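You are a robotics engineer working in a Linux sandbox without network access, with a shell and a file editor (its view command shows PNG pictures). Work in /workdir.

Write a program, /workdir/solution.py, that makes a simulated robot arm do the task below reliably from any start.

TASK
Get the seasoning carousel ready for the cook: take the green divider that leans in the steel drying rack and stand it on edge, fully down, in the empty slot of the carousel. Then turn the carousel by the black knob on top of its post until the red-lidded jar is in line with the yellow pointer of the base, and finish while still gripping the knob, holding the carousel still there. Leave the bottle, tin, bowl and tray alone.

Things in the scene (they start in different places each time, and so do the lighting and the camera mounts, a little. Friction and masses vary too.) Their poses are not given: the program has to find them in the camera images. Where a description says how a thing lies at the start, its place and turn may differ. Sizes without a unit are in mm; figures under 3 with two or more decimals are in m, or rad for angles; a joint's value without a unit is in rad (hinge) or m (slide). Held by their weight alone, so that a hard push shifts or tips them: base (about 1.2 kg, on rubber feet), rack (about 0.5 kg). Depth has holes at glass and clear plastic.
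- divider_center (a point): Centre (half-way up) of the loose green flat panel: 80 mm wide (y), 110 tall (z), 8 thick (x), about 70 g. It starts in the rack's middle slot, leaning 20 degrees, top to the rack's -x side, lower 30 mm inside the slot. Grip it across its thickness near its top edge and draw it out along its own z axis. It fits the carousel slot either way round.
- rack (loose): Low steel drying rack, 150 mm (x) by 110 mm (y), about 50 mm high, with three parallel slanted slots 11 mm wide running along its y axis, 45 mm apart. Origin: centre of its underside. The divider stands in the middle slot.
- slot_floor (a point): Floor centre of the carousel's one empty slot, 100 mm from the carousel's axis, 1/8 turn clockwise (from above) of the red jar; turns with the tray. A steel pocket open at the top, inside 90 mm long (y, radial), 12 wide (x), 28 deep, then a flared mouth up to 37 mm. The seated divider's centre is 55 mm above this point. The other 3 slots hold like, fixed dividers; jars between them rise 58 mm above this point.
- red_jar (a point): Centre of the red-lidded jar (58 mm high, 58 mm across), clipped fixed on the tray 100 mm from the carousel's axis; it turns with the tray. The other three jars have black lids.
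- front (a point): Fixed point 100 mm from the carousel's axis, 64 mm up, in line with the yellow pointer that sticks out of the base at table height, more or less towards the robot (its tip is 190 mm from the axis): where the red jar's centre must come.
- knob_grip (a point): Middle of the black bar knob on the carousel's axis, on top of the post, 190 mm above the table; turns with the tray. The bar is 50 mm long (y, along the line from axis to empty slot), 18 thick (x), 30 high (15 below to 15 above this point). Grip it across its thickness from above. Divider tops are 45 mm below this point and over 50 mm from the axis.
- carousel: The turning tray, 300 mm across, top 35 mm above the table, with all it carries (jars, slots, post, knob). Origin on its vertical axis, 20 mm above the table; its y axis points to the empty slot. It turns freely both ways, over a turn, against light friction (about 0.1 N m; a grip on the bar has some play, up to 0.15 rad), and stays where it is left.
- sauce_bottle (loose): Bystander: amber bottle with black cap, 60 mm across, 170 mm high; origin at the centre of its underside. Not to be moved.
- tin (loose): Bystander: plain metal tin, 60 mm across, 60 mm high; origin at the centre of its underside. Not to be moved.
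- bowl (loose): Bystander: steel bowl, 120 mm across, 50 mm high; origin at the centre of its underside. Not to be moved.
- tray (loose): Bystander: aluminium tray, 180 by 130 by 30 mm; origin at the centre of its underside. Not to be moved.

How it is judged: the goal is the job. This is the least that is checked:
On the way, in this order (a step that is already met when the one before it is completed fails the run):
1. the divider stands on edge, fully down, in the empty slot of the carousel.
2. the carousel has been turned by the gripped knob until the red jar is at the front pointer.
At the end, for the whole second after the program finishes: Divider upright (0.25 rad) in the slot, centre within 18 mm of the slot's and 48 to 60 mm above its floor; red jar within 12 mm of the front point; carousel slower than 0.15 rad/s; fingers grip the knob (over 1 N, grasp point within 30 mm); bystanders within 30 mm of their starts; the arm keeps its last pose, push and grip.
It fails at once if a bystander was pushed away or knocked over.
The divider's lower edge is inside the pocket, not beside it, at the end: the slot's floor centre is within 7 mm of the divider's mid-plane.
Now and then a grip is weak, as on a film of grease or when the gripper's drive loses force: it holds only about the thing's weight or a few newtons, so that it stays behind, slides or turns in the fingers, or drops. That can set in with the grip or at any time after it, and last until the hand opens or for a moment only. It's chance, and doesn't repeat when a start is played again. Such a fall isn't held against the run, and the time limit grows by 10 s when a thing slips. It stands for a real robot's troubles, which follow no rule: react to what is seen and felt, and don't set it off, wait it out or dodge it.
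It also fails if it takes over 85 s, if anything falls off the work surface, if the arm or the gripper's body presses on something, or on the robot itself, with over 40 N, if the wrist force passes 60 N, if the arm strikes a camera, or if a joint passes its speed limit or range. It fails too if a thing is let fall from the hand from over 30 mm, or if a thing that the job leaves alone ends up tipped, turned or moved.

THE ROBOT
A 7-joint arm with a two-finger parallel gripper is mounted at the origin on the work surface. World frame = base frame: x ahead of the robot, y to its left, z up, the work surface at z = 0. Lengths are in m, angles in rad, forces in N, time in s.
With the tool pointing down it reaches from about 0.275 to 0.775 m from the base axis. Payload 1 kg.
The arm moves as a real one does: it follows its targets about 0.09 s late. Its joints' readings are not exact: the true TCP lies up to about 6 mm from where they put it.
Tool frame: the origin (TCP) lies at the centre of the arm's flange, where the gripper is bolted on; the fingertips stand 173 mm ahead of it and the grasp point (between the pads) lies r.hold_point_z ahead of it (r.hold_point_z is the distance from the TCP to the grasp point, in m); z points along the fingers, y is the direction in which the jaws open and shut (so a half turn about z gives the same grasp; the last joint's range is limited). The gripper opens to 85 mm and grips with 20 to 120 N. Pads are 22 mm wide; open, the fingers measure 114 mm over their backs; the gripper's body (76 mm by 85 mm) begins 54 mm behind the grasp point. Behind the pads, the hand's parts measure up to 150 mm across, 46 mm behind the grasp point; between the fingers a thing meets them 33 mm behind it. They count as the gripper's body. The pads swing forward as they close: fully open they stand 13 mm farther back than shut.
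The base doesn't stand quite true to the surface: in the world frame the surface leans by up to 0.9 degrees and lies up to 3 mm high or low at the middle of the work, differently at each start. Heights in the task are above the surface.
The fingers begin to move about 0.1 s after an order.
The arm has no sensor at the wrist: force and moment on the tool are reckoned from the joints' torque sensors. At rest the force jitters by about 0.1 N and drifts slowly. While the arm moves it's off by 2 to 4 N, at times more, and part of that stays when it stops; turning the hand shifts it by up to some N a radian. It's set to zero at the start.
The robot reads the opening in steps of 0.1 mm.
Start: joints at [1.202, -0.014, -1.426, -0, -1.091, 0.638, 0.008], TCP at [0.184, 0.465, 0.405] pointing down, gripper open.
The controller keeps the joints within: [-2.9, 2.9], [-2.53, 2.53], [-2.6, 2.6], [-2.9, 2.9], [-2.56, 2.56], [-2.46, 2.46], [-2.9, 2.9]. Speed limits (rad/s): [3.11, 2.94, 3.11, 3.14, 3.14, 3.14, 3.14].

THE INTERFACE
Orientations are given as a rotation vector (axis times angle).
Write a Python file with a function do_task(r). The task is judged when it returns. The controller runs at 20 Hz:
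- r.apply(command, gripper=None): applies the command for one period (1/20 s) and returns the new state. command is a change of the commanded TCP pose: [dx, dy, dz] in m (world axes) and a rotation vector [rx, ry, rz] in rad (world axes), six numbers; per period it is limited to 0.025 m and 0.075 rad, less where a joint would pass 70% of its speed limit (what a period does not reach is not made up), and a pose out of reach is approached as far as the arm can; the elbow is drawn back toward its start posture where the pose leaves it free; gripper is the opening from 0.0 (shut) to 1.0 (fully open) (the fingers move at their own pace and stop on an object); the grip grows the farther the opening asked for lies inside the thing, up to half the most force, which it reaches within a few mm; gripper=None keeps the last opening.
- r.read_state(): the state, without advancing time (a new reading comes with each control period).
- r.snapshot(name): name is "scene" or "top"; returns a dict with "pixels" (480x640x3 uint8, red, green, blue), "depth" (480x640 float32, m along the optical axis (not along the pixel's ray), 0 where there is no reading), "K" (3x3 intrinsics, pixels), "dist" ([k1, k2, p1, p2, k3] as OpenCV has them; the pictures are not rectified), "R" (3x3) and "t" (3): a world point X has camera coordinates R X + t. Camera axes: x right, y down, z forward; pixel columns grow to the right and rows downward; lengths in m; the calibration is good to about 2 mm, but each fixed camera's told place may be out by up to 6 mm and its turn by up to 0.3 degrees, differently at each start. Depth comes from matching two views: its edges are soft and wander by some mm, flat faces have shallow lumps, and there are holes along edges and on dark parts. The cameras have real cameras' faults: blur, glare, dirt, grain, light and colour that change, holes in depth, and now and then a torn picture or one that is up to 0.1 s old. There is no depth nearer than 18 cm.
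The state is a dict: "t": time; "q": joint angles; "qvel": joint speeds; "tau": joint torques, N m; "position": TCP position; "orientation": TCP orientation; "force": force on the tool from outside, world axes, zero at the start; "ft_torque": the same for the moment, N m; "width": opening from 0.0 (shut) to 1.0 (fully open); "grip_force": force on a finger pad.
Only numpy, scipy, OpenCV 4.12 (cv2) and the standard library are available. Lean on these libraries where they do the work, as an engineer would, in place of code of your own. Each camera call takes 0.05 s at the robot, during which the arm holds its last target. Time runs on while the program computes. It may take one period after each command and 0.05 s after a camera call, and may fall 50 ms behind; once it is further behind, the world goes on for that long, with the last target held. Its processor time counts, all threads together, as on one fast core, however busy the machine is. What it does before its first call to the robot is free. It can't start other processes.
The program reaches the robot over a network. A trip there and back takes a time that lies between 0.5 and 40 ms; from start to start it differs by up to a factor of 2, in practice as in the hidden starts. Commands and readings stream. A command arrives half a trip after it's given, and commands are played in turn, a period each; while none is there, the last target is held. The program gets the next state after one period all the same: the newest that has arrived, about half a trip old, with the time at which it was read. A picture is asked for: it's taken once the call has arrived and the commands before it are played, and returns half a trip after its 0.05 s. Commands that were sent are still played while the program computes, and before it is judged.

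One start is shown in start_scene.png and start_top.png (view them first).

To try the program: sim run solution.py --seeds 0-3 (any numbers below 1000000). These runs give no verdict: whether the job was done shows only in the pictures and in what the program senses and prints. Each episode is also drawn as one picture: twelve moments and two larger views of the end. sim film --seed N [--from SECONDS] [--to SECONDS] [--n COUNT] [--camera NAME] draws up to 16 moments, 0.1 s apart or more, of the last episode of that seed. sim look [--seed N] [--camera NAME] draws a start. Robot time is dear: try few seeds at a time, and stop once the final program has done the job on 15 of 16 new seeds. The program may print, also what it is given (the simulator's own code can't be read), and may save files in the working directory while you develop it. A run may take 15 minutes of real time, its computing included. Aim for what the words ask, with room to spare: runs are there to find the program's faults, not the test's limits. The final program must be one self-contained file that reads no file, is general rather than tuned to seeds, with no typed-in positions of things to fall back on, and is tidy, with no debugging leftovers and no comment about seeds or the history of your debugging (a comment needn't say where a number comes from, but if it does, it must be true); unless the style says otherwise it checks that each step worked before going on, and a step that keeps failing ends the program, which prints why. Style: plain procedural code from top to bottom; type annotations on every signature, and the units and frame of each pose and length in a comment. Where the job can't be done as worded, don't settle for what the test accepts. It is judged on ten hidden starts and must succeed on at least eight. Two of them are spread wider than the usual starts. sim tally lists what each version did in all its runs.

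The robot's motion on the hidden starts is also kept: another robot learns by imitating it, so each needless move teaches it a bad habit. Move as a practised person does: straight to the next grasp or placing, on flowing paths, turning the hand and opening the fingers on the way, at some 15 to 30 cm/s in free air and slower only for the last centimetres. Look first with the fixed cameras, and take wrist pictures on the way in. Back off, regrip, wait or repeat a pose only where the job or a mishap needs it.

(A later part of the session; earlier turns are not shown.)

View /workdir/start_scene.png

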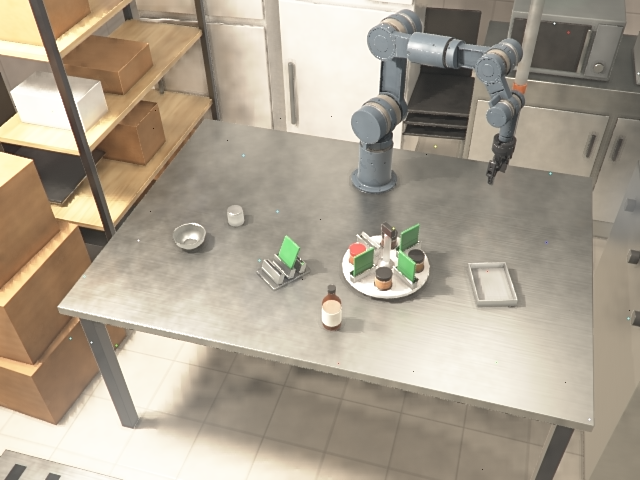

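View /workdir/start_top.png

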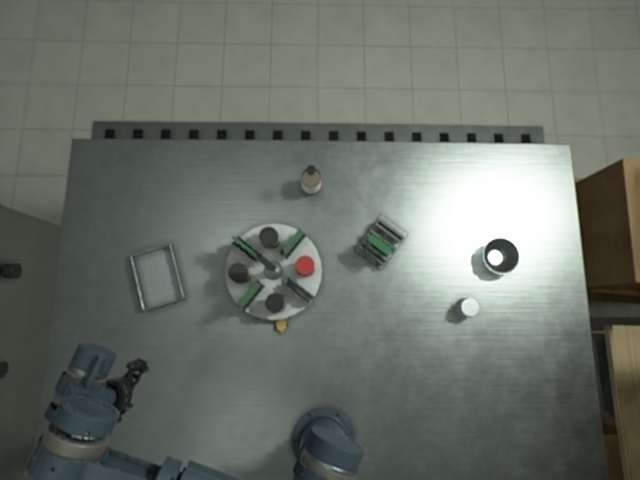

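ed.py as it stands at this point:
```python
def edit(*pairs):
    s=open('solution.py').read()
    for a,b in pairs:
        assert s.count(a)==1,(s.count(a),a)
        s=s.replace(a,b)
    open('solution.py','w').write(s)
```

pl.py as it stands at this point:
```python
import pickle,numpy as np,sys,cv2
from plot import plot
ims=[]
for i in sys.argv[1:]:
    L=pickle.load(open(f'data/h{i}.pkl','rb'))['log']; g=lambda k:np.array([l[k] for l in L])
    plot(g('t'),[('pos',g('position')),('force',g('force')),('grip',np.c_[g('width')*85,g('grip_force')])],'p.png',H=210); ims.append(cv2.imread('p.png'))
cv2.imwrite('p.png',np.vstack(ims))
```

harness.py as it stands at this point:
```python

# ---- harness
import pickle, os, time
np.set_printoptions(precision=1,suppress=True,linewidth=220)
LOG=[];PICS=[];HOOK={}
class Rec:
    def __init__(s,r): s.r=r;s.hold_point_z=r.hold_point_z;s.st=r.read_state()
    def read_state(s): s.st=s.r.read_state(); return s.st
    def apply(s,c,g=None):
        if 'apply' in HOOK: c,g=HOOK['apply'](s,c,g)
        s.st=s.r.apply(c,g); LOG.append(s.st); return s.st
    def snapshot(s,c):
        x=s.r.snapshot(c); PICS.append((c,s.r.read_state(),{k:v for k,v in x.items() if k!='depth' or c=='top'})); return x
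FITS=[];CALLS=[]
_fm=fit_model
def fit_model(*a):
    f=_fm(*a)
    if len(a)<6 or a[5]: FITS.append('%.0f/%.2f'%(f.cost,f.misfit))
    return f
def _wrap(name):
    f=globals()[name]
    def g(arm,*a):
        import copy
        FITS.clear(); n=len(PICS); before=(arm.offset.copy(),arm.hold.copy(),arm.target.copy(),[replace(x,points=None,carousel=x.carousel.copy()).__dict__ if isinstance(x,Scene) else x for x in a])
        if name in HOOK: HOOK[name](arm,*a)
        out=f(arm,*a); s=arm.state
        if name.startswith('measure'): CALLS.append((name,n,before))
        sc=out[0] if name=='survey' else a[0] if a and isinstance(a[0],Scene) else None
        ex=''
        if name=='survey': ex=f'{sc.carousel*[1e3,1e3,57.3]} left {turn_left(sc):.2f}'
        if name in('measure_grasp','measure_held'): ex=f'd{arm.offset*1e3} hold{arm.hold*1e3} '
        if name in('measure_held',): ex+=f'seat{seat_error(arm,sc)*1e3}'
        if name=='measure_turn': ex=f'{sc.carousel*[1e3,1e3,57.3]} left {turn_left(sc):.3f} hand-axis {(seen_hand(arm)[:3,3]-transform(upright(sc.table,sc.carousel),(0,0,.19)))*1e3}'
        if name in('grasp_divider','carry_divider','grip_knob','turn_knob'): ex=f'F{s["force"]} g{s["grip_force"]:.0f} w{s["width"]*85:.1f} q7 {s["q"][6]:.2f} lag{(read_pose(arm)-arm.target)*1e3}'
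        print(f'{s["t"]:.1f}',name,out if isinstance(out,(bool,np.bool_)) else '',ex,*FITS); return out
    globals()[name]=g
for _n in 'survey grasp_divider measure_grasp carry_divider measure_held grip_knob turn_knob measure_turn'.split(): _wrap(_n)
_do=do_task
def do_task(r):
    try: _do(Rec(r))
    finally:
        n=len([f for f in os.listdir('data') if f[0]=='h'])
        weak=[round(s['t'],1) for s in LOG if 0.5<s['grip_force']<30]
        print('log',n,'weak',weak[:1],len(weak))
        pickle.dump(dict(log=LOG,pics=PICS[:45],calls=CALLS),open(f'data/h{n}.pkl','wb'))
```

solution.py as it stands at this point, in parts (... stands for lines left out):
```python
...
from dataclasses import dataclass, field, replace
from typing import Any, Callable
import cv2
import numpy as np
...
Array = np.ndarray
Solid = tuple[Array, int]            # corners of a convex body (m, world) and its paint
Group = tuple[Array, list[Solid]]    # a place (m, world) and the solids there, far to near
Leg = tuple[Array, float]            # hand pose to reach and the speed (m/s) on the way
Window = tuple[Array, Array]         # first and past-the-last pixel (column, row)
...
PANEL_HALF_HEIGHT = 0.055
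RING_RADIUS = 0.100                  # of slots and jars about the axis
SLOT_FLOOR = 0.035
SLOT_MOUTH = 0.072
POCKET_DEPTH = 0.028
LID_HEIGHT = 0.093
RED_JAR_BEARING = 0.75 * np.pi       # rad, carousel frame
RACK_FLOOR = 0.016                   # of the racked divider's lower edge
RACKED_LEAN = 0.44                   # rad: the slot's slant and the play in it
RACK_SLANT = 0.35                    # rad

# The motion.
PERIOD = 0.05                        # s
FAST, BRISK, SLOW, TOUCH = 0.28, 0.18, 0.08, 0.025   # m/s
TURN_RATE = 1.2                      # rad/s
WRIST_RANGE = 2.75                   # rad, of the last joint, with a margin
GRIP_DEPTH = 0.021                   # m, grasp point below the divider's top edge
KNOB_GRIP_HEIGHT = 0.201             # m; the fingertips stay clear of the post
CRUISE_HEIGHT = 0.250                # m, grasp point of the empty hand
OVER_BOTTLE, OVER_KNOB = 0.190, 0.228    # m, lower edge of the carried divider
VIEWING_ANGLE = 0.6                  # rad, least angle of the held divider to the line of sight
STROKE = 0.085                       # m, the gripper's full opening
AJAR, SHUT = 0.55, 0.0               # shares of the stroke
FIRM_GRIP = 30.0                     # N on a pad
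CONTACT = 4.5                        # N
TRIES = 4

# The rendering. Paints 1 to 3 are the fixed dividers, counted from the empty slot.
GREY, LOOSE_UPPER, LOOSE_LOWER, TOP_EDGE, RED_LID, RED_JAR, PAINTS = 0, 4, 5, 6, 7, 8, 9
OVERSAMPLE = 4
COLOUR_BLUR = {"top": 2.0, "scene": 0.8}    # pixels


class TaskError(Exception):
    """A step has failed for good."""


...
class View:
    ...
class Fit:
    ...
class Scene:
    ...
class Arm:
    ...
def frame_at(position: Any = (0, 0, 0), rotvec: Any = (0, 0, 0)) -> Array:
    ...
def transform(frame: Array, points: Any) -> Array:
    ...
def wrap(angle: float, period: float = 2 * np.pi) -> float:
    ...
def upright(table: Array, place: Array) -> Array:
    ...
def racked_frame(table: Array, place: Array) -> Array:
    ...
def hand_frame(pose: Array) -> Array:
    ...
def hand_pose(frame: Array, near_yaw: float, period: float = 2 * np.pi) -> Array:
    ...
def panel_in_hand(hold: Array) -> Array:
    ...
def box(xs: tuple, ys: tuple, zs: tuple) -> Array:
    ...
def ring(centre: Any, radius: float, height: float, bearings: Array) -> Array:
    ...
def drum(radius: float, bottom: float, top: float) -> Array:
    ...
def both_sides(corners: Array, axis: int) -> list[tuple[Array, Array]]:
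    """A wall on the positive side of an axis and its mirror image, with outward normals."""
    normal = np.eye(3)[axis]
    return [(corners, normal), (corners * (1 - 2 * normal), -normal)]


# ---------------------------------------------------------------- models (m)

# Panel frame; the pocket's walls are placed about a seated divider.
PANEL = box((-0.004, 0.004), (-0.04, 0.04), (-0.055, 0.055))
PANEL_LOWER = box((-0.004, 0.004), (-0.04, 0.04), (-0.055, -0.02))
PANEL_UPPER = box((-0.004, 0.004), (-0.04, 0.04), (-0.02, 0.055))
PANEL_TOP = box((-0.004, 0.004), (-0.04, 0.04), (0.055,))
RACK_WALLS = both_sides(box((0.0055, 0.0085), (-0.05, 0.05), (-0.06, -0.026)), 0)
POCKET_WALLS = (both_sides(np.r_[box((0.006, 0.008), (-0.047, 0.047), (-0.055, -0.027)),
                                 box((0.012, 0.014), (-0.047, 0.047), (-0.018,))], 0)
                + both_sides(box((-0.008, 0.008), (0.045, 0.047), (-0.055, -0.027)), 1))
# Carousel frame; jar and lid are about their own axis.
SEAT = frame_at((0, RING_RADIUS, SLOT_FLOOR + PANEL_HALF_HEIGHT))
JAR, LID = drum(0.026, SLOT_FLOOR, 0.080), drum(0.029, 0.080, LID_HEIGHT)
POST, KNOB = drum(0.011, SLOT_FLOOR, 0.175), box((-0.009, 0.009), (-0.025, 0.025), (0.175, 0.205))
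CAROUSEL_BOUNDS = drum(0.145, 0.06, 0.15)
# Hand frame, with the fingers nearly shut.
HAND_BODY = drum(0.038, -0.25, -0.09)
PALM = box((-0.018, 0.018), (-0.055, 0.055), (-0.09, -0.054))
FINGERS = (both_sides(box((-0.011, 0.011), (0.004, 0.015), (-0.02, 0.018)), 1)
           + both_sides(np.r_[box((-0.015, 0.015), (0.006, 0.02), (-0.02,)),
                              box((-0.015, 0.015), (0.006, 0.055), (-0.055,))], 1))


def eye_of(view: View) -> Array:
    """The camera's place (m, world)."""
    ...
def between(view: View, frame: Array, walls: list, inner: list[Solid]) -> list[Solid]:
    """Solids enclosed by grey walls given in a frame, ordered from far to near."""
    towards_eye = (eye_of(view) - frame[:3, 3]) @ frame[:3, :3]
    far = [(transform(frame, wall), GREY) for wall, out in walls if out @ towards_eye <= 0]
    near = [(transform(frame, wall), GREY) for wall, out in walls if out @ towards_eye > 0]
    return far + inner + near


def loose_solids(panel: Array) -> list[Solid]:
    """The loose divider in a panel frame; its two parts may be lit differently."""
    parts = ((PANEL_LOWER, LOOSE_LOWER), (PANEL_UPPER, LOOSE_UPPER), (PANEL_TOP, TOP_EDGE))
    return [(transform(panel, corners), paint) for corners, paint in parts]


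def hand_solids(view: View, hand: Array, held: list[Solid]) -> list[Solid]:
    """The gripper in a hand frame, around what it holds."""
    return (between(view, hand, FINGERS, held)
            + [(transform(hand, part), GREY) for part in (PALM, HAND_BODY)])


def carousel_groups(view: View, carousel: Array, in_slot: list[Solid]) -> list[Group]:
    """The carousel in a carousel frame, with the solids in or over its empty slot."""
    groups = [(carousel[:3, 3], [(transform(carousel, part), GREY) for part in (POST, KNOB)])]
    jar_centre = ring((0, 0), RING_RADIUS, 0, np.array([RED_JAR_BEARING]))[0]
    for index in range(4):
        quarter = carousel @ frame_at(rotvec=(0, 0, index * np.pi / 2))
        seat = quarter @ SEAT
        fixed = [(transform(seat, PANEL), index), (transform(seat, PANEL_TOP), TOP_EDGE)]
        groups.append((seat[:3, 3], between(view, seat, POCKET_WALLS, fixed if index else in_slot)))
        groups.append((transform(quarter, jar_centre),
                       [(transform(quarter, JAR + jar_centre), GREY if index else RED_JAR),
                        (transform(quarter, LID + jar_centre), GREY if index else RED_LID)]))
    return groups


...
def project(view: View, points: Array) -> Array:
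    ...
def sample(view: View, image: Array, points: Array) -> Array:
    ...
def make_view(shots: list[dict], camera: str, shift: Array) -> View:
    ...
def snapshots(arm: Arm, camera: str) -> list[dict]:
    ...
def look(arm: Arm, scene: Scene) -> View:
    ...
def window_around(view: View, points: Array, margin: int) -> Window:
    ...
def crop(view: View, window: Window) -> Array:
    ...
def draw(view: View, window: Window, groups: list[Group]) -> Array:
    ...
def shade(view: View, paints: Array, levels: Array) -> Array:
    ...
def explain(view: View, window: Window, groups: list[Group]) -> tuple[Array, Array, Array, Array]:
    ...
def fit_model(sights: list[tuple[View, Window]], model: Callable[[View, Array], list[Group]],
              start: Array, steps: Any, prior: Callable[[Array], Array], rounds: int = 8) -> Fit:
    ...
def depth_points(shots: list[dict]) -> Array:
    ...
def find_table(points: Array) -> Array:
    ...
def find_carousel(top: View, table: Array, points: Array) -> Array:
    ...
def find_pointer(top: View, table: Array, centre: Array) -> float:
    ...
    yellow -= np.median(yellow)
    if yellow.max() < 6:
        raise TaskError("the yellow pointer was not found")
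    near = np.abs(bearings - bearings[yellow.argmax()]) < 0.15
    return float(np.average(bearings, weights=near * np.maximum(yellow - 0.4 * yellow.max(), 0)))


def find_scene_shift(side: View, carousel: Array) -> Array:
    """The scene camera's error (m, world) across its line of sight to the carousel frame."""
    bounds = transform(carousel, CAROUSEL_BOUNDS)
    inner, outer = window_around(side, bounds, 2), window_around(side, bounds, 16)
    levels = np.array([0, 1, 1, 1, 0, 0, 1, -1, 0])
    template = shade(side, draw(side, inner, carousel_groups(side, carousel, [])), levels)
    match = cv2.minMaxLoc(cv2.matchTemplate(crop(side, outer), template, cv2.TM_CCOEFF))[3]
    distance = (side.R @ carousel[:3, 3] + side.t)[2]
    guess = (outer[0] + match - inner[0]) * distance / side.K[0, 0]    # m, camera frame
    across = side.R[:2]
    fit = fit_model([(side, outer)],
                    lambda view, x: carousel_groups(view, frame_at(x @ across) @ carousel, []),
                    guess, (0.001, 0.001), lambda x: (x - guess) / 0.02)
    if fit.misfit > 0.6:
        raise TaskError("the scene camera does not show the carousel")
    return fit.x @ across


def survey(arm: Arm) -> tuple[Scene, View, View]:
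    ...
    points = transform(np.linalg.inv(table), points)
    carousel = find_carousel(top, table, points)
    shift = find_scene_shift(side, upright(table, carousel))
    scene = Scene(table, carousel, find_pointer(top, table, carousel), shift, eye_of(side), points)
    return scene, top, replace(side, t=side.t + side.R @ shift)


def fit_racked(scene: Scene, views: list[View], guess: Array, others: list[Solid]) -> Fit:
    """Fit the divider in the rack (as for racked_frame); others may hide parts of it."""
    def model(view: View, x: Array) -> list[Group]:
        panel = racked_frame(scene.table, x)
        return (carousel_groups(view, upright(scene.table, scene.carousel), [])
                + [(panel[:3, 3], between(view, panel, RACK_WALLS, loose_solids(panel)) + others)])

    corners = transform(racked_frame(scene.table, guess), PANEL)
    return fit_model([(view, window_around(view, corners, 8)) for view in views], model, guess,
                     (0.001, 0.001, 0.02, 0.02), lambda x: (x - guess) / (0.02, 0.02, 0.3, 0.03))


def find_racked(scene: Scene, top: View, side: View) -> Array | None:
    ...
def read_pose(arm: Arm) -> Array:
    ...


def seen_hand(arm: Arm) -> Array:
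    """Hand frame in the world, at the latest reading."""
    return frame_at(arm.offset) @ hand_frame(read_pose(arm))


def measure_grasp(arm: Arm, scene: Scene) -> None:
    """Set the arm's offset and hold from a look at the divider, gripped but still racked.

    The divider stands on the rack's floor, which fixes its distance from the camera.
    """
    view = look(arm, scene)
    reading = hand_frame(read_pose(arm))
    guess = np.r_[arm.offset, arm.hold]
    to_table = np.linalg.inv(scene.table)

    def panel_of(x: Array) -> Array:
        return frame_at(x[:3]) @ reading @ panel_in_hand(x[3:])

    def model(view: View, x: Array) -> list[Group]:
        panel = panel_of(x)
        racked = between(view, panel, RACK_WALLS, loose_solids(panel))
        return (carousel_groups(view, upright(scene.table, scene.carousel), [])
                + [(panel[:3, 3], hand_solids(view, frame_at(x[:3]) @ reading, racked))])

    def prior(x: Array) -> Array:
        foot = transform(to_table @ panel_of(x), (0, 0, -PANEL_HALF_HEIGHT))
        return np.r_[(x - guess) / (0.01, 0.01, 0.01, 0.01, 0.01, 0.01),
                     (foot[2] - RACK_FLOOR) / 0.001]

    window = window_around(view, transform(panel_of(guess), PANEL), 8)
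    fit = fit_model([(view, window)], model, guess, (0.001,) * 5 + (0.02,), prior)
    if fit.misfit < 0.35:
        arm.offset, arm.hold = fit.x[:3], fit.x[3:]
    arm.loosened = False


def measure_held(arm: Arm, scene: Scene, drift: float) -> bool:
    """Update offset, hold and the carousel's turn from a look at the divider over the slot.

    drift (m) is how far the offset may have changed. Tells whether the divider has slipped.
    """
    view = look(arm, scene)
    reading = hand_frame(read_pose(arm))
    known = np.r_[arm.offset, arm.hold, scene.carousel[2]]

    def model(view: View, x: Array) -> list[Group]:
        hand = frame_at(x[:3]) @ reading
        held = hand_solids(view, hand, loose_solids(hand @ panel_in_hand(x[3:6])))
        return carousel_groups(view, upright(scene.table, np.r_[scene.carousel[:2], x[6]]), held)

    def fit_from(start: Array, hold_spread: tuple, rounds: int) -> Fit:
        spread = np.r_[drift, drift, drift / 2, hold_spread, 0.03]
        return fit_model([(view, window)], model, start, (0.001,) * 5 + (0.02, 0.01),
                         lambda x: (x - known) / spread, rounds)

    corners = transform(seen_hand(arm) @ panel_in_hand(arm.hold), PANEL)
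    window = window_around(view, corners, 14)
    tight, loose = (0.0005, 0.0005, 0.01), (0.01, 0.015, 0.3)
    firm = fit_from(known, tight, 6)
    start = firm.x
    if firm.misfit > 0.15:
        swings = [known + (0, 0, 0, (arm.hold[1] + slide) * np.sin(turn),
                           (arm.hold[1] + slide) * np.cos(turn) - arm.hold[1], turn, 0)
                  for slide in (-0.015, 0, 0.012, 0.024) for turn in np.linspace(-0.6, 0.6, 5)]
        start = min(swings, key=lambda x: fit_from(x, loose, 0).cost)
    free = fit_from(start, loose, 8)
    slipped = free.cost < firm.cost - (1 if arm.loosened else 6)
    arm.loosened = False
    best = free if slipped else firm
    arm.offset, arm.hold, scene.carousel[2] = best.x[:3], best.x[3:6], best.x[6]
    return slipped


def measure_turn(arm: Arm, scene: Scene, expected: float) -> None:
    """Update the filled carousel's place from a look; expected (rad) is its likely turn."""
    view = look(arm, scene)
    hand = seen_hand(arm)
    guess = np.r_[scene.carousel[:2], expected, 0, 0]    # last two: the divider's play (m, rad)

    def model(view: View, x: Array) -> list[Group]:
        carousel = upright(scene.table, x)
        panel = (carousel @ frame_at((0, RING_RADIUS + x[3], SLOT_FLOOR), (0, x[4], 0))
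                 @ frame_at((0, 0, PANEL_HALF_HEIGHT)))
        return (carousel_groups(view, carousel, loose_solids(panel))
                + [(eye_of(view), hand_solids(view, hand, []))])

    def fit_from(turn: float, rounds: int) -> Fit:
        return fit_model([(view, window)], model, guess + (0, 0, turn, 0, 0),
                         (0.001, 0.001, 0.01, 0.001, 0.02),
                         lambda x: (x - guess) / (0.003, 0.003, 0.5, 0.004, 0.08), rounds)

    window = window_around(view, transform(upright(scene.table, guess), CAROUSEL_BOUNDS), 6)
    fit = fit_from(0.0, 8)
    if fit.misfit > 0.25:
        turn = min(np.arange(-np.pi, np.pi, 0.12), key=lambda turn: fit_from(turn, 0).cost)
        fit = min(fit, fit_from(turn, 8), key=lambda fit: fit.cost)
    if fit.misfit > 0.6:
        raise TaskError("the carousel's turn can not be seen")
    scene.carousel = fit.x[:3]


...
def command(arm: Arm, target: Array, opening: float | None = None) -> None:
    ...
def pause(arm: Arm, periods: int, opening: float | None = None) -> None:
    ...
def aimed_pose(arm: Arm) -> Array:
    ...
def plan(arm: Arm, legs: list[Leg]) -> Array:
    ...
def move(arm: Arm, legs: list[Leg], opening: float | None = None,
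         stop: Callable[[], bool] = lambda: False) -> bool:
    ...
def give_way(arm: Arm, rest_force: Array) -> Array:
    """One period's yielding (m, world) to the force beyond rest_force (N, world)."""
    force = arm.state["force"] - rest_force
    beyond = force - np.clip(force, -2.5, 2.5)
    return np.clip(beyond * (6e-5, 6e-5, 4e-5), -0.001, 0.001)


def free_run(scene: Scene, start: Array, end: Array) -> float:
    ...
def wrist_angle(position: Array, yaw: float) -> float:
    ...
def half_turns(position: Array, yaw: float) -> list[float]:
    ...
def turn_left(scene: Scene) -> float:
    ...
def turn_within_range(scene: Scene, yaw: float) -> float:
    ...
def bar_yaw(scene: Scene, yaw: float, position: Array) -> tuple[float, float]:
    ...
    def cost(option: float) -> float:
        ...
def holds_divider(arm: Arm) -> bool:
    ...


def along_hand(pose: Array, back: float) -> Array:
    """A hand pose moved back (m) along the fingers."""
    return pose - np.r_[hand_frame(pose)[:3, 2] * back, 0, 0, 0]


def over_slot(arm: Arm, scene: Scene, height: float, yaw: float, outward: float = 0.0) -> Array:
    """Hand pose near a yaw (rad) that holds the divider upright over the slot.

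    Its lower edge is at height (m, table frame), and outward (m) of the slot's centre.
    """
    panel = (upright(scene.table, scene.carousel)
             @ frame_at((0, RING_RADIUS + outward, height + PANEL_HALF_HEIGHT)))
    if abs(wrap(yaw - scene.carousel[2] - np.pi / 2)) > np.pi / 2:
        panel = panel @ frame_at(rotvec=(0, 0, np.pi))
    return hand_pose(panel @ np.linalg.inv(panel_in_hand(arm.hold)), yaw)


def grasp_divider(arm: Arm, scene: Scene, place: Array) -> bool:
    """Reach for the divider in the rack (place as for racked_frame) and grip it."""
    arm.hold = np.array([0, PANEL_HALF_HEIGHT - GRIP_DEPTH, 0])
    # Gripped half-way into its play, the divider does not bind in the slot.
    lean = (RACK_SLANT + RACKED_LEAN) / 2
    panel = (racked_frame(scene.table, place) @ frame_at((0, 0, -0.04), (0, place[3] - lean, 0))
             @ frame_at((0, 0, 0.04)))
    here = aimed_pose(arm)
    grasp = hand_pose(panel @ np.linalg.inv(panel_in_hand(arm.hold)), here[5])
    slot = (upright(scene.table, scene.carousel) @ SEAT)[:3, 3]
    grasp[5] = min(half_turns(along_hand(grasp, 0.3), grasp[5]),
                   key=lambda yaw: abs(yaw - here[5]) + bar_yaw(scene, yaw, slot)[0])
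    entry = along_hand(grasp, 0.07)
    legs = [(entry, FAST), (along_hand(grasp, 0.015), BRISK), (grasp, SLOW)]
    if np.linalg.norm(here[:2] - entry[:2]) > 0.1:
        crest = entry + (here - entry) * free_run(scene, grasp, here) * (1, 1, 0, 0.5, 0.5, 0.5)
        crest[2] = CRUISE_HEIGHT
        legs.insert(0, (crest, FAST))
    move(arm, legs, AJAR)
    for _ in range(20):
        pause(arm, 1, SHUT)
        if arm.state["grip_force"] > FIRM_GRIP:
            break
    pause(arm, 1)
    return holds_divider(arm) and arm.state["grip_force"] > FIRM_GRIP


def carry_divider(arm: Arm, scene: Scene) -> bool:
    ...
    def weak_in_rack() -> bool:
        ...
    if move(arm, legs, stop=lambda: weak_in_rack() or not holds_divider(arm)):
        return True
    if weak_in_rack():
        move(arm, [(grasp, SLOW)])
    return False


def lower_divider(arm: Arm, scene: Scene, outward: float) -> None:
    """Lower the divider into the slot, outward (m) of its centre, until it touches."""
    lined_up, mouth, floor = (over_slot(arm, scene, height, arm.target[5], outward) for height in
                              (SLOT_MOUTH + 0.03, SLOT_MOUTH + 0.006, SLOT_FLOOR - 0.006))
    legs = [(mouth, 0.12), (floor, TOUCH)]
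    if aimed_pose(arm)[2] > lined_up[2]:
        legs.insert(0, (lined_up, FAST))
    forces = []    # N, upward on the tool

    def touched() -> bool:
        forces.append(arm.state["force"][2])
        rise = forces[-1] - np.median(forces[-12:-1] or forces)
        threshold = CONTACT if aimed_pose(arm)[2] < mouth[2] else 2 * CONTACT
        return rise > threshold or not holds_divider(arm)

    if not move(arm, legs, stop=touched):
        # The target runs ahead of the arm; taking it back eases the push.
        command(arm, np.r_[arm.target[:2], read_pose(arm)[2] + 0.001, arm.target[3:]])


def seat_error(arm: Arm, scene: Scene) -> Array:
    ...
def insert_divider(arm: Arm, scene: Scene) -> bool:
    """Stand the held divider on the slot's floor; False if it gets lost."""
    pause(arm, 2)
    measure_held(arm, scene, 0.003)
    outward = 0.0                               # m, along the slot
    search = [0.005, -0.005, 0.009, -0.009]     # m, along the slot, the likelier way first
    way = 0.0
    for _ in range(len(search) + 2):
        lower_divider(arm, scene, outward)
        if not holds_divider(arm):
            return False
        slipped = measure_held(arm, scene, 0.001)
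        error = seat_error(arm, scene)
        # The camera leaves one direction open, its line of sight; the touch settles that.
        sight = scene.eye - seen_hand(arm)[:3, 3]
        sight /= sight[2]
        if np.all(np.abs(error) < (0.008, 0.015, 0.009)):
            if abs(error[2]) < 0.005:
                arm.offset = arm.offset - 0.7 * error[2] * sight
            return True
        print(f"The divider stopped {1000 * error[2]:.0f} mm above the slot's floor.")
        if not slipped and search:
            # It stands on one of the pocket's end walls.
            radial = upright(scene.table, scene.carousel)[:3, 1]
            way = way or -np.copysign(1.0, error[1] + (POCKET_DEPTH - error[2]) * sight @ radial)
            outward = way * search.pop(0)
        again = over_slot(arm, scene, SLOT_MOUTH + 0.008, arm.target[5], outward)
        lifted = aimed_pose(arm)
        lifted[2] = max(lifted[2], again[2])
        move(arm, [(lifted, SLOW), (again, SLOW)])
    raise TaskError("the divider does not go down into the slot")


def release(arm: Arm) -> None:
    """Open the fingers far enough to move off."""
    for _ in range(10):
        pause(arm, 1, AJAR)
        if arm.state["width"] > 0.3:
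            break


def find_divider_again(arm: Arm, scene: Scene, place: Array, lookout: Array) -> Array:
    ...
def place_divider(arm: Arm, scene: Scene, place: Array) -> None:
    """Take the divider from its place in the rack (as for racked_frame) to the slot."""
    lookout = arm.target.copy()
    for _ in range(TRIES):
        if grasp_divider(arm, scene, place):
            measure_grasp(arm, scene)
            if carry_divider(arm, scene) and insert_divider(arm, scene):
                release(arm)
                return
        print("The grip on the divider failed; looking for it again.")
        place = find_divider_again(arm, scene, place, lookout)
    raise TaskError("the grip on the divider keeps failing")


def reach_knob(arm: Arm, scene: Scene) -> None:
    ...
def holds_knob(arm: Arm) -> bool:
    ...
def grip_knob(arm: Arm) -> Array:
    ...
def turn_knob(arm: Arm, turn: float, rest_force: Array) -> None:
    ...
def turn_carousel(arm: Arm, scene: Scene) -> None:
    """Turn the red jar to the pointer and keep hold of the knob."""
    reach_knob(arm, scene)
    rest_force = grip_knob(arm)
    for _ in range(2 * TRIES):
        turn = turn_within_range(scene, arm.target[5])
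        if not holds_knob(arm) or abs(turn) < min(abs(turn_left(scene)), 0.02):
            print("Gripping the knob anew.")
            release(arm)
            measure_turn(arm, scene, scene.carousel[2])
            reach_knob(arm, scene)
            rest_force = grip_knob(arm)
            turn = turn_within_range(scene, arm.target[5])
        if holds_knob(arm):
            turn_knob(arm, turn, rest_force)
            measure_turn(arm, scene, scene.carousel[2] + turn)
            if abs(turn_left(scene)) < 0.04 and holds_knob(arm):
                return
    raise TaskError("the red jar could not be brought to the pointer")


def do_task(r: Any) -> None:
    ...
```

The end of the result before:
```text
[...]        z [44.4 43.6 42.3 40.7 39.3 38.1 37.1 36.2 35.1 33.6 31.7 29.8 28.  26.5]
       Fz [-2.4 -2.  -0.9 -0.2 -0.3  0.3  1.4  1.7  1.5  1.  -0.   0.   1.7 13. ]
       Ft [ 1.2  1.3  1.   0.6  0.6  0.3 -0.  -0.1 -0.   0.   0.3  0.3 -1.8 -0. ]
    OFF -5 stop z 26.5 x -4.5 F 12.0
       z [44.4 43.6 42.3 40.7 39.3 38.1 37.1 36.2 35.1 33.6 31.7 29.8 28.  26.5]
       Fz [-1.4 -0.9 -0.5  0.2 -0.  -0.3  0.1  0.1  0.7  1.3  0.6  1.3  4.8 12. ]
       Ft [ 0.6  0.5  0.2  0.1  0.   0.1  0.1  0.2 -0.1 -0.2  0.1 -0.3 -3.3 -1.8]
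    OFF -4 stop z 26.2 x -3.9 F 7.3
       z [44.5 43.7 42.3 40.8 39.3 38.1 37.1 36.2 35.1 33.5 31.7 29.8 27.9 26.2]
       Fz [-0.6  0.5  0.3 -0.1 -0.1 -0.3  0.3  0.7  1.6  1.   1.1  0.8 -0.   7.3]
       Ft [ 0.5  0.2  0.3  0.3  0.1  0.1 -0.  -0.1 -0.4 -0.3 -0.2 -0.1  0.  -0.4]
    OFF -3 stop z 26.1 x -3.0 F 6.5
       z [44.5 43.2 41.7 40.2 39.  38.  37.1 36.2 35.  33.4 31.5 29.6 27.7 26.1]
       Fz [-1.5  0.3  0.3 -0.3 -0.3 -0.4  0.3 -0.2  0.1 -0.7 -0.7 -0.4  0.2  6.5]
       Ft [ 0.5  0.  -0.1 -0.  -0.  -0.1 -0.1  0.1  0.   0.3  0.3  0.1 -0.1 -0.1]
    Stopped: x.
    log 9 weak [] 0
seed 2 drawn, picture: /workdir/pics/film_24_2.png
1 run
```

```bash
cd /workdir; python3 - <<'E'
from ed import edit
s=open('solution.py').read()
def between(a,b): i=s.index(a); return s[i:s.index(b,i)]
edit(
(between("# The rendering.","OVERSAMPLE = 4"),"""# The rendering. Faces that may be lit differently have a paint each.
GREY, RED_LID, RED_JAR, TOP_EDGE, LOOSE_UPPER, LOOSE_LOWER, LOOSE_END = range(7)
FIXED_FACES, FIXED_ENDS, PAINTS = (7, 8, 9), (10, 11, 10), 12
"""),
("PANEL_TOP = box((-0.004, 0.004), (-0.04, 0.04), (0.055,))\n","PANEL_TOP = box((-0.004, 0.004), (-0.04, 0.04), (0.055,))\nPANEL_END = box((-0.004, 0.004), (0.04,), (-0.055, 0.055))\n"),
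(between("def loose_solids","def hand_solids"),'''def panel_solids(view: View, panel: Array, faces: list[Solid], end_paint: int) -> list[Solid]:
    """A divider in a panel frame: its faces, then the end and the top that the camera sees."""
    side = np.sign((eye_of(view) - panel[:3, 3]) @ panel[:3, 1])
    parts = faces + [(PANEL_END * (1, side, 1), end_paint), (PANEL_TOP, TOP_EDGE)]
    return [(transform(panel, corners), paint) for corners, paint in parts]


def loose_solids(view: View, panel: Array) -> list[Solid]:
    """The loose divider in a panel frame."""
    faces = [(PANEL_LOWER, LOOSE_LOWER), (PANEL_UPPER, LOOSE_UPPER)]
    return panel_solids(view, panel, faces, LOOSE_END)


'''),
(between("        fixed = [(transform(seat","        groups.append((transform(quarter, jar_centre)"),"""        divider = in_slot if index == 0 else panel_solids(
            view, seat, [(PANEL, FIXED_FACES[index - 1])], FIXED_ENDS[index - 1])
        groups.append((seat[:3, 3], between(view, seat, POCKET_WALLS, divider)))
"""),
(between("def find_scene_shift","def fit_racked"),'''def align_scene_camera(side: View, table: Array, place: Array) -> tuple[Array, float]:
    """Match the scene camera to the carousel's place (as in Scene).

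    Gives the camera's error (m, world) across its line of sight, and the turn (rad) it sees.
    """
    carousel = upright(table, place)
    bounds = transform(carousel, CAROUSEL_BOUNDS)
    inner, outer = window_around(side, bounds, 2), window_around(side, bounds, 16)
    levels = np.ones(PAINTS)
    levels[[GREY, RED_JAR, RED_LID]] = 0, 0, -1
    template = shade(side, draw(side, inner, carousel_groups(side, carousel, [])), levels)
    match = cv2.minMaxLoc(cv2.matchTemplate(crop(side, outer), template, cv2.TM_CCOEFF))[3]
    distance = (side.R @ carousel[:3, 3] + side.t)[2]
    # Parameters: the error along the camera's x and y (m), and the turn (rad).
    guess = np.r_[(outer[0] + match - inner[0]) * distance / side.K[0, 0], place[2]]

    def model(view: View, x: Array) -> list[Group]:
        seen = frame_at(x[:2] @ side.R[:2]) @ upright(table, np.r_[place[:2], x[2]])
        return carousel_groups(view, seen, [])

    window = window_around(side, bounds + guess[:2] @ side.R[:2], 4)
    fit = fit_model([(side, window)], model, guess, (0.001, 0.001, 0.01),
                    lambda x: (x - guess) / (0.02, 0.02, 0.03))
    if fit.misfit > 0.6:
        raise TaskError("the scene camera does not show the carousel")
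    return fit.x[:2] @ side.R[:2], fit.x[2]


def survey(arm: Arm) -> tuple[Scene, View, View]:
    """Find table, carousel and pointer; also gives the top and the scene camera's views."""
    top_shots, side_shots = snapshots(arm, "top"), snapshots(arm, "scene")
    top = make_view(top_shots, "top", np.zeros(3))
    side = make_view(side_shots, "scene", np.zeros(3))
    points = depth_points(top_shots)
    table = find_table(points)
    points = transform(np.linalg.inv(table), points)
    carousel = find_carousel(top, table, points)
    shift, carousel[2] = align_scene_camera(side, table, carousel)
    scene = Scene(table, carousel, find_pointer(top, table, carousel), shift, eye_of(side), points)
    return scene, top, replace(side, t=side.t + side.R @ shift)


'''),
("""        return (carousel_groups(view, upright(scene.table, scene.carousel), [])
                + [(panel[:3, 3], between(view, panel, RACK_WALLS, loose_solids(panel)) + others)])""",
"""        racked = between(view, panel, RACK_WALLS, loose_solids(view, panel))
        return (carousel_groups(view, upright(scene.table, scene.carousel), [])
                + [(panel[:3, 3], racked + others)])"""),
("RACK_WALLS, loose_solids(panel))\n","RACK_WALLS, loose_solids(view, panel))\n"),
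("loose_solids(hand @","loose_solids(view, hand @"),("carousel, loose_solids(panel))","carousel, loose_solids(view, panel))"),
("scene: Scene, drift: float) -> bool:","scene: Scene, touched: bool) -> bool:"),
("    drift (m) is how far the offset may have changed. Tells whether the divider has slipped.\n","    Once touched, the carousel may have turned. Tells whether the divider has slipped.\n"),
("spread = np.r_[drift, drift, drift / 2, hold_spread, 0.03]","spread = np.r_[drift, drift, drift / 2, hold_spread, 0.03 if touched else 0.001]"),
("""    window = window_around(view, corners, 14)
""","""    if touched:
        corners = np.r_[corners, transform(upright(scene.table, scene.carousel), CAROUSEL_BOUNDS)]
    window = window_around(view, corners, 6 if touched else 14)
    drift = 0.001 if touched else 0.003    # m, by which the offset may have changed
"""),
("measure_held(arm, scene, 0.003)","measure_held(arm, scene, False)"),("measure_held(arm, scene, 0.001)","measure_held(arm, scene, True)"),
)
E
cat > tune.py <<'E'
import solution as S,pickle,numpy as np,sys,t3
from multiprocessing import Pool
box,bs=S.box,S.both_sides
P0=dict(th=4,w=40,h=55,blur=.8,fw=11,ft=15,tip=18,lw=15,lo=55,l0=20,flare=12,fz=-18,lid=29,lz=80,rl=-26,pw=18)
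def setp(p):
    m={k:v*1e-3 for k,v in p.items()}; t,w,h=m['th'],m['w'],m['h']
    S.PANEL=box((-t,t),(-w,w),(-h,h));S.PANEL_LOWER=box((-t,t),(-w,w),(-h,-.02));S.PANEL_UPPER=box((-t,t),(-w,w),(-.02,h));S.PANEL_TOP=box((-t,t),(-w,w),(h,));S.PANEL_END=box((-t,t),(w,),(-h,h))
    S.COLOUR_BLUR['scene']=p['blur']
    S.FINGERS=bs(box((-m['fw'],m['fw']),(.004,m['ft']),(-.02,m['tip'])),1)+bs(np.r_[box((-m['lw'],m['lw']),(.006,m['l0']),(-.02,)),box((-m['lw'],m['lw']),(.006,m['lo']),(-.055,))],1)
    S.POCKET_WALLS=bs(np.r_[box((.006,.008),(-.047,.047),(-.055,-.027)),box((m['flare'],m['flare']+.002),(-.047,.047),(m['fz'],))],0)+bs(box((-.008,.008),(.045,.047),(-.055,-.027)),1)
    S.LID=S.drum(m['lid'],m['lz'],.093); S.RACK_WALLS=bs(box((.0055,.0085),(-.05,.05),(-.06,m['rl'])),0); S.PALM=box((-m['pw'],m['pw']),(-.055,.055),(-.09,-.054))
S.fit_model=t3._f
def run(i,verbose=False):
    H=pickle.load(open(f'data/h{i}.pkl','rb')); costs=[]; f0=t3._f
    def fm(*a):
        f=f0(*a)
        if len(a)<6 or a[5]: costs.append(f.cost)
        return f
    S.fit_model=fm
    pics=H['pics']; r=t3.Fake({'top':[p[2] for p in pics[:3]],'scene':[p[2] for p in pics[3:6]]},pics[0][1]); arm=S.Arm(r,r.st,np.zeros(6)); sc,top,side=S.survey(arm); tot=costs[-1]; c0=sc.carousel.copy(); out=f'{i} {c0*[1e3,1e3,1e3]}'
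    for k,(name,n,(off,hold,tg,a)) in enumerate(H['calls']):
        if k>2 and name!='measure_turn' or len(pics[n:n+3])<3: continue
        r.D={'scene':[p[2] for p in pics[n:n+3]]}; r.st=pics[n+1][1]; arm.target=tg; costs.clear()
        if name=='measure_grasp': arm.hold=hold; S.measure_grasp(arm,sc); out+=f' d{arm.offset*1e3}'
        if name=='measure_held': sl=S.measure_held(arm,sc,k>1); out+=f' {"SLIP" if sl else ""}{arm.offset*1e3} e{S.seat_error(arm,sc)*1e3} {(sc.carousel[2]-c0[2])*1e3:.0f}'
        if name=='measure_turn': S.measure_turn(arm,sc,a[1]); out+=f' turn{(sc.carousel-c0)[:2]*1e3}'
        tot+=costs[0]
    return tot,out
IDS=[0,1,3,4,5,6,7,8]
def ev(p): setp(p); return sum(run(i)[0] for i in IDS)
if __name__=='__main__':
    setp(P0)
    for i in IDS: print(*run(i))
    p=dict(P0); steps=dict(th=.5,w=.5,h=.7,blur=.1,fw=1,ft=2,tip=1.5,lw=2,lo=6,l0=4,flare=2,fz=2,lid=1,lz=2,rl=1.5,pw=4)
    with Pool(4) as pool:
        for it in range(2):
            c=pool.map(ev,[p]+[{**p,k:p[k]+s*steps[k]} for k in p for s in(-1,1)]); print(c[0])
            for j,k in enumerate(list(p)):
                a,b=c[1+2*j],c[2+2*j]; cur=max(a+b-2*c[0],1e-3); p[k]=round(p[k]+steps[k]*float(np.clip((a-b)/2/cur,-1.2,1.2))*.8,2); print(k,p[k],'%.0f %.0f'%(a-c[0],b-c[0]),end='; ')
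            print()
    setp(p);print(p,ev(p))
    for i in IDS: print(*run(i))
E
time OMP_NUM_THREADS=1 python3 tune.py
```

```text
194.34448472651917 0 [ 524.4  -76.6 2666.7] d[ 2.5 -5.3  1.6] SLIP[ 3.7 -5.9  1.9] e[ -2.4  -9.1 204.3] -0 [ 4.2 -6.   1.9] e[-4.3 -9.4  6.4] 3 turn[-0.   0.8]
111.2364105396332 1 [ 519.8  229.2 -517.8] d[ 7.5  6.  -0.3] [ 8.7  3.3 -0.6] e[  3.1   0.5 198.6] -0 [ 8.6  3.6 -0.6] e[ 0.7  4.3 -1.2] -2 turn[1.8 0.9]
176.66536095094796 3 [ 506.2 -163.4 1256.6] d[ 4.3 -4.9  4.6] [ 3.2 -5.4  5.2] e[ -0.7  -0.7 156.7] 0 [ 3.2 -4.9  5.2] e[ 0.4 -3.6 -2.2] 2 turn[-0.9 -1.4]
90.28447096469938 4 [  559.4    94.4 -1866.2] d[ 1.8 -5.6  6.4] [ 1.9 -7.3  6.5] e[ -3.7  -2.2 158.3] -0 [ 1.7 -6.8  6.5] e[2.7 2.2 0.4] 7 turn[ 0.3 -1.3]
305.60404163522327 5 [ 551.   258.5 -586. ] d[-0.1  6.8 -4.4] [ 0.8  6.7 -4.3] e[ -0.9   2.1 197.2] -0 [ 0.9  5.9 -4.1] e[0.8 3.2 0.8] -2 turn[5.3 1.8]
52.922225725070994 6 [  547.2   -91.5 -1850. ] d[ 1.4 -1.9  3.3] [ 2.  -3.8  3.9] e[ -0.7   3.3 198.8] -0 [ 2.1 -3.7  3.9] e[-0.2  2.9 26.4] 1
235.33839308858015 7 [ 576.5  165.2 -205.8] d[ 3.7 -0.5 -2.2] [ 4.7 -0.7 -2.2] e[  2.6   1.3 197.4] -0 [ 4.8 -1.1 -2.2] e[ 1.2  0.9 -0.5] -2 turn[-1.5 -0.8]
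373.4814365458299 8 [  548.7  -230.9 -1280.9] d[ 2.3  2.7 -6.6] [ 3.7  1.3 -6.2] e[  1.9   3.  159.3] 0 [ 4.   0.4 -6.1] e[ 0.8  1.9 28.1] -3 turn[-6.8  2.9]
1539.876824176504
th 3.52 -11 15; w 39.52 -17 21; h 54.33 -16 18; blur 0.9 96 -68; fw 10.04 -6 5; ft 13.23 -2 6; tip 17.04 -0 2; lw 13.08 -8 10; lo 60.76 -0 -6; l0 23.58 1 -0; flare 11.43 2 15; fz -16.08 12 -5; lid 28.04 -37 56; lz 81.92 39 -33; rl -27.44 -6 4; pw 14.16 -8 6; 
1358.8861450380152
th 3.61 17 6; w 39.1 -8 22; h 54.24 4 8; blur 1.0 81 -56; fw 11.0 4 -3; ft 13.95 5 0; tip 18.48 1 -3; lw 11.16 -7 14; lo 57.81 -1 11; l0 19.74 -1 3; flare 12.6 68 -13; fz -17.47 -12 46; lid 27.77 6 31; lz 83.84 30 -13; rl -26.0 3 -2; pw 10.97 -3 9; 
{'th': 3.61, 'w': 39.1, 'h': 54.24, 'blur': 1.0, 'fw': 11.0, 'ft': 13.95, 'tip': 18.48, 'lw': 11.16, 'lo': 57.81, 'l0': 19.74, 'flare': 12.6, 'fz': -17.47, 'lid': 27.77, 'lz': 83.84, 'rl': -26.0, 'pw': 10.97} 1259.8975742263171
154.51078321440448 0 [ 524.8  -77.  2664.5] d[ 1.2 -5.9  1.5] [ 1.  -5.3  1.7] e[  0.7  -2.5 196.6] 0 [ 1.3 -5.3  1.7] e[-0.9 -2.9 -1.3] 4 turn[-0.4  1.3]
65.8124398254682 1 [ 519.9  229.5 -519.5] d[ 6.   4.8 -2. ] [ 8.   2.8 -2.4] e[  2.6  -1.2 198.5] -0 [ 7.8  3.4 -2.4] e[-0.1  2.8 -1.4] -3 turn[1.5 0.6]
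149.71352824564462 3 [ 506.4 -164.2 1260.1] d[ 3.8 -5.4  2.2] [ 3.5 -5.7  2.7] e[ -0.1   0.7 156.8] -0 [ 3.4 -5.3  2.8] e[ 1.1 -2.1 -2. ] 4 turn[-1.1 -1.5]
72.3372788757288 4 [  559.6    94.6 -1869. ] d[ 0.7 -6.2  3.5] [ 1.3 -6.8  3.5] e[ -3.7  -3.3 158.1] -0 [ 1.2 -6.6  3.4] e[2.5 1.1 0.2] 5 turn[ 0.3 -0.5]
231.0201740646753 5 [ 551.   258.6 -588.7] d[-0.7  6.5 -6.1] [ 0.6  7.  -6.2] e[ -1.3   1.5 197.1] 0 [ 0.5  6.9 -6.2] e[-0.1  3.2  0.5] -0 turn[5.  1.5]
39.98786231890329 6 [  547.7   -91.7 -1852.4] d[ 1.1 -2.6  1.1] [ 1.7 -4.2  1.3] e[ -0.5   1.3 198.4] -0 [ 1.9 -4.1  1.2] e[-0.1  0.9 25.9] 0
209.41495192736505 7 [ 576.8  165.5 -207. ] d[ 2.2 -1.4 -4.9] [ 4.  -0.8 -5.4] e[  1.5   0.2 197.1] 0 [ 4.1 -0.9 -5.4] e[ 0.1  0.2 -0.9] -2 turn[-1.5 -0.8]
337.10055575412736 8 [  548.7  -231.  -1280.4] d[ 1.9  2.5 -8.4] [ 3.3  1.  -8.2] e[  2.3   2.2 159.1] 0 [ 3.5  0.2 -8.1] e[ 0.8  0.9 28. ] -2 turn[-7.2  2.9]

real	0m56.423s
user	2m55.525s
sys	0m5.156s
```

```bash
cd /workdir; python3 - <<'E'
from ed import edit
s=open('solution.py').read()
def between(a,b): i=s.index(a); return s[i:s.index(b,i)]
edit(
(between("# Panel frame; the pocket","RACK_WALLS ="),"""# Panel frame, drawn a little slim, as drawing fattens outlines.
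PANEL_X, PANEL_Y, PANEL_Z = (-0.0036, 0.0036), (-0.0393, 0.0393), (-0.0543, 0.0543)
PANEL = box(PANEL_X, PANEL_Y, PANEL_Z)
PANEL_LOWER = box(PANEL_X, PANEL_Y, (PANEL_Z[0], -0.02))
PANEL_UPPER = box(PANEL_X, PANEL_Y, (-0.02, PANEL_Z[1]))
PANEL_TOP, PANEL_END = box(PANEL_X, PANEL_Y, PANEL_Z[1:]), box(PANEL_X, PANEL_Y[1:], PANEL_Z)
# Panel frame of a divider that stands between these walls.
"""),
('"scene": 0.8','"scene": 1.05'),("RACK_FLOOR = 0.016 ","RACK_FLOOR = 0.0166"),
("drum(0.026, SLOT_FLOOR, 0.080), drum(0.029, 0.080, LID_HEIGHT)","drum(0.026, SLOT_FLOOR, 0.083), drum(0.028, 0.083, LID_HEIGHT)"),
("PALM = box((-0.018, 0.018)","PALM = box((-0.013, 0.013)"),("(0.004, 0.015), (-0.02, 0.018)","(0.004, 0.014), (-0.02, 0.018)"),
("box((-0.015, 0.015), (0.006, 0.02)","box((-0.012, 0.012), (0.006, 0.02)"),("box((-0.015, 0.015), (0.006, 0.055)","box((-0.012, 0.012), (0.006, 0.058)"),
(between("def over_slot","def grasp_divider"),'''def over_slot(arm: Arm, scene: Scene, height: float, yaw: float, aside: Any = (0, 0)) -> Array:
    """Hand pose near a yaw (rad) that holds the divider upright over the slot.

    Its lower edge is at height (m, table frame) and aside (m, carousel's x and y) of the centre.
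    """
    panel = (upright(scene.table, scene.carousel)
             @ frame_at((aside[0], RING_RADIUS + aside[1], height + PANEL_HALF_HEIGHT)))
    if abs(wrap(yaw - scene.carousel[2] - np.pi / 2)) > np.pi / 2:
        panel = panel @ frame_at(rotvec=(0, 0, np.pi))
    return hand_pose(panel @ np.linalg.inv(panel_in_hand(arm.hold)), yaw)


'''),
(between("def lower_divider","def release"),'''def lower_divider(arm: Arm, scene: Scene, approach: list[Leg], aside: Any) -> None:
    """After the approach, lower the divider until it touches; aside is as for over_slot."""
    floor = over_slot(arm, scene, SLOT_FLOOR - 0.006, approach[-1][0][5], aside)
    forces = []    # N, upward on the tool

    def touched() -> bool:
        forces.append(arm.state["force"][2])
        rise = forces[-1] - min(np.median(forces[-12:-1] or forces), max(forces[-4:-1] or forces))
        return rise > CONTACT and forces[-1] > 0 or not holds_divider(arm)

    if not move(arm, approach + [(floor, TOUCH)], stop=touched):
        # The target runs ahead of the arm; taking it back eases the push.
        command(arm, np.r_[arm.target[:2], read_pose(arm)[2] + 0.001, arm.target[3:]])


def seat_error(arm: Arm, scene: Scene) -> Array:
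    """The held divider's centre, less where it is when seated (m, carousel axes)."""
    seat = upright(scene.table, scene.carousel) @ SEAT
    return (np.linalg.inv(seat) @ seen_hand(arm) @ panel_in_hand(arm.hold))[:3, 3]


def insert_divider(arm: Arm, scene: Scene) -> bool:
    """Stand the held divider on the slot's floor; False if it gets lost."""
    pause(arm, 2)
    measure_held(arm, scene, False)
    approach = [(over_slot(arm, scene, SLOT_MOUTH + 0.03, arm.target[5]), FAST),
                (over_slot(arm, scene, SLOT_MOUTH + 0.004, arm.target[5]), 0.12)]
    aside, ways, search = np.zeros(2), None, list(SEARCH)
    while True:
        lower_divider(arm, scene, approach, aside)
        if not holds_divider(arm):
            return False
        slipped = measure_held(arm, scene, True)
        error = seat_error(arm, scene)
        # The camera leaves one direction open, its line of sight; the touch settles that.
        sight = scene.eye - seen_hand(arm)[:3, 3]
        sight /= sight[2]
        if np.all(np.abs(error) < (0.008, 0.015, 0.009)):
            if abs(error[2]) < 0.004:
                arm.offset = arm.offset - 0.7 * error[2] * sight
            return True
        print(f"The divider stopped {1000 * error[2]:.0f} mm above the slot's floor.")
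        if not search:
            raise TaskError("the divider does not go down into the slot")
        if ways is None:
            # It stands on the pocket's rim: search first away from the likelier side.
            axes = upright(scene.table, scene.carousel)[:3, :2]
            ways = -np.copysign(1.0, error[:2] + (POCKET_DEPTH - error[2]) * sight @ axes)
        aside = np.zeros(2) if slipped and len(search) == len(SEARCH) else ways * search[0]
        search.pop(0)
        height = SLOT_FLOOR + max(error[2], POCKET_DEPTH) + 0.008
        again = over_slot(arm, scene, height, arm.target[5], aside)
        lifted = aimed_pose(arm)
        lifted[2] = max(lifted[2], again[2])
        approach = [(lifted, 0.05), (again, 0.02)]


'''),
("TRIES = 4\n","""TRIES = 4
# Shifts (m, across and along the slot) to try in turn when the divider catches on the rim.
SEARCH = ((0.0023, 0.001), (-0.0023, 0.001), (0, 0.005), (0, -0.005), (0.004, 0), (0.0015, 0.003),
          (-0.004, 0), (-0.0015, -0.003), (0, 0.009), (0, -0.009))
"""),
("""    force = arm.state["force"] - rest_force
    beyond = force - np.clip(force, -2.5, 2.5)
    return np.clip(beyond * (6e-5, 6e-5, 4e-5), -0.001, 0.001)""",
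"""    force = arm.state["force"] - rest_force
    # A light downward push is let be: it keeps the base on its feet.
    beyond = force - np.clip(force, (-2.5, -2.5, 3.0), (2.5, 2.5, 14.0))
    gripping = arm.state["grip_force"] > FIRM_GRIP
    return np.clip(beyond * (6e-5, 6e-5, 2e-5 * gripping), -0.001, 0.001)"""),
)
E
cat > t4.py <<'E'
# slip detection margins: pretend that the hold was different at the grasp
import solution as S,pickle,numpy as np,t3
f0=t3._f
for i in (0,1,3,4,5,6,7,8):
    H=pickle.load(open(f'data/h{i}.pkl','rb')); F=[]
    def fm(*a):
        f=f0(*a)
        if len(a)<6 or a[5]: F.append(f)
        return f
    S.fit_model=fm
    pics=H['pics']; r=t3.Fake({'top':[p[2] for p in pics[:3]],'scene':[p[2] for p in pics[3:6]]},pics[0][1]); arm=S.Arm(r,r.st,np.zeros(6)); sc,top,side=S.survey(arm)
    for k,(name,n,(off,hold,tg,a)) in enumerate(H['calls'][:3]):
        r.D={'scene':[p[2] for p in pics[n:n+3]]}; r.st=pics[n+1][1]; arm.target=tg
        if k==0: arm.hold=hold; S.measure_grasp(arm,sc); continue
        o,h,c=arm.offset.copy(),arm.hold.copy(),sc.carousel.copy(); out=f'{i} {k}'
        for dl in([0,0,0],[0,-.005,0],[0,-.01,0],[0,-.022,0],[0,.015,0],[-.008,0,-.2],[.02,.005,.5],[0,0,0]):
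            arm.offset,arm.hold,sc.carousel=o.copy(),h+dl,c.copy(); F.clear(); sl=S.measure_held(arm,sc,k==2); e=S.seat_error(arm,sc)*1e3
            if not any(dl): e0=e
            out+=f' |{F[0].cost:.0f}>{F[1].cost:.0f} {F[0].misfit:.2f}{"S" if sl else " "}{(e-e0).round().astype(int)}'
        print(out)
E
OMP_NUM_THREADS=1 python3 t4.py
```

```text
0 1 |15>11 0.06 [0 0 0] |14>10 0.06 [-1 -1  4] |16>10 0.06 [-3 -1  9] |32>11 0.12S[-3 -6  7] |31>13 0.14S[-2 -5  4] |32>12 0.14S[-2 -5  4] |43>14 0.22S[-2 -6  5] |15>11 0.06 [0 0 0]
0 2 |50>49 0.05 [0 0 0] |53>50 0.05 [0 0 5] |55>51 0.05 [ 0  0 10] |60>53 0.06S[ 0 -1  0] |52>49 0.05 [  0   0 -15] |54>51 0.05 [0 8 0] |54>52 0.05 [  0 -20  -5] |50>49 0.05 [0 0 0]
1 1 |6>6 0.01 [0 0 0] |8>6 0.01 [1 1 4] |12>6 0.02 [1 1 9] |25>8 0.07S[0 0 0] |19>8 0.04S[-1 -1 -2] |19>7 0.05S[-1 -1 -1] |34>15 0.07S[ 0  3 -2] |6>6 0.01 [0 0 0]
1 2 |26>26 0.04 [0 0 0] |28>26 0.05 [0 0 5] |36>26 0.07S[0 0 0] |52>28 0.12S[0 0 1] |34>27 0.06S[ 0  1 -2] |32>27 0.06 [ 0 -8  0] |35>30 0.06 [ 0 20 -5] |26>26 0.04 [0 0 0]
3 1 |11>10 0.05 [0 0 0] |12>10 0.06 [ 1 -1  5] |16>11 0.08 [ 3 -3  9] |32>12 0.19S[ 1 -1  2] |20>13 0.11S[1 0 0] |22>12 0.12S[ 0  2 -1] |36>16 0.19S[ 1 -2  1] |11>10 0.05 [0 0 0]
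3 2 |33>33 0.05 [0 0 0] |33>33 0.05 [0 0 5] |34>33 0.06 [ 0  0 10] |37>35 0.06 [ 0  0 22] |36>33 0.06 [  0   0 -15] |37>33 0.06 [0 8 0] |45>38 0.08S[ 0 -5 -8] |33>33 0.05 [0 0 0]
4 1 |9>9 0.02 [0 0 0] |10>9 0.02 [-1  2  5] |13>9 0.03 [0 2 9] |25>10 0.07S[0 1 2] |22>11 0.06S[ 1 -1 -1] |17>8 0.05S[1 0 0] |29>19 0.06S[-13   5  -1] |9>9 0.02 [0 0 0]
4 2 |21>21 0.02 [0 0 0] |23>21 0.03 [0 0 5] |26>22 0.03 [ 0  0 10] |37>24 0.04S[0 0 0] |29>23 0.04S[  0   0 -11] |30>22 0.04S[ 0 -1 -1] |39>28 0.05S[ 0  3 -4] |21>21 0.02 [0 0 0]
5 1 |19>19 0.02 [0 0 0] |20>18 0.02 [1 1 4] |23>17 0.02 [2 1 9] |35>18 0.06S[0 1 2] |47>33 0.04S[0 0 0] |40>21 0.04S[0 0 0] |65>38 0.06S[ 0  1 -2] |19>19 0.02 [0 0 0]
5 2 |70>69 0.10 [0 0 0] |74>70 0.10 [0 0 5] |81>71 0.13S[ 0 -3  0] |98>72 0.19S[ 0  0 -2] |75>71 0.10 [  0   0 -15] |73>70 0.10 [ 0 -8  0] |77>73 0.11 [ 0 20 -5] |70>69 0.10 [0 0 0]
6 1 |5>5 0.02 [0 0 0] |8>5 0.02 [-1  1  5] |12>6 0.04S[0 0 0] |30>7 0.11S[0 0 0] |14>6 0.04S[ 0  0 -2] |18>6 0.06S[ 1 -1 -1] |34>13 0.14S[-1  3 -1] |5>5 0.02 [0 0 0]
6 2 |16>16 0.02 [0 0 0] |20>16 0.03 [0 0 5] |27>17 0.04S[ 0  0 -1] |51>18 0.09S[0 0 0] |21>17 0.03 [  0   0 -15] |30>17 0.05S[ 0 -1 -1] |54>23 0.10S[ 0  2 -2] |16>16 0.02 [0 0 0]
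7 1 |16>15 0.04 [0 0 0] |20>15 0.04 [3 1 4] |27>15 0.06S[0 1 0] |49>16 0.15S[0 1 0] |30>15 0.07S[-1  1 -1] |32>18 0.08S[-1  0 -1] |55>24 0.15S[-1  3 -2] |16>15 0.04 [0 0 0]
7 2 |68>68 0.11 [0 0 0] |71>68 0.12 [0 0 5] |77>69 0.13S[ 0 -1  1] |91>70 0.17S[ 0 -1  2] |77>69 0.13S[ 0 -1  0] |74>69 0.12 [ 0 -8  0] |87>85 0.15 [ 0 20 -5] |68>68 0.11 [0 0 0]
8 1 |35>34 0.08 [0 0 0] |35>34 0.08 [0 1 4] |40>33 0.10S[ 1 -2  1] |52>34 0.15S[ 1 -2  0] |50>40 0.11S[ 1 -2 -1] |40>34 0.10S[ 2 -3  0] |58>51 0.09S[-5  5 -9] |35>34 0.08 [0 0 0]
8 2 |106>105 0.08 [0 0 0] |106>105 0.09 [0 0 5] |107>105 0.09 [ 0  0 10] |110>106 0.09 [-1  0 22] |111>108 0.09 [  0   0 -15] |108>106 0.09 [ 0 -8  0] |112>108 0.09 [ 0 20 -5] |106>105 0.08 [0 0 0]
```

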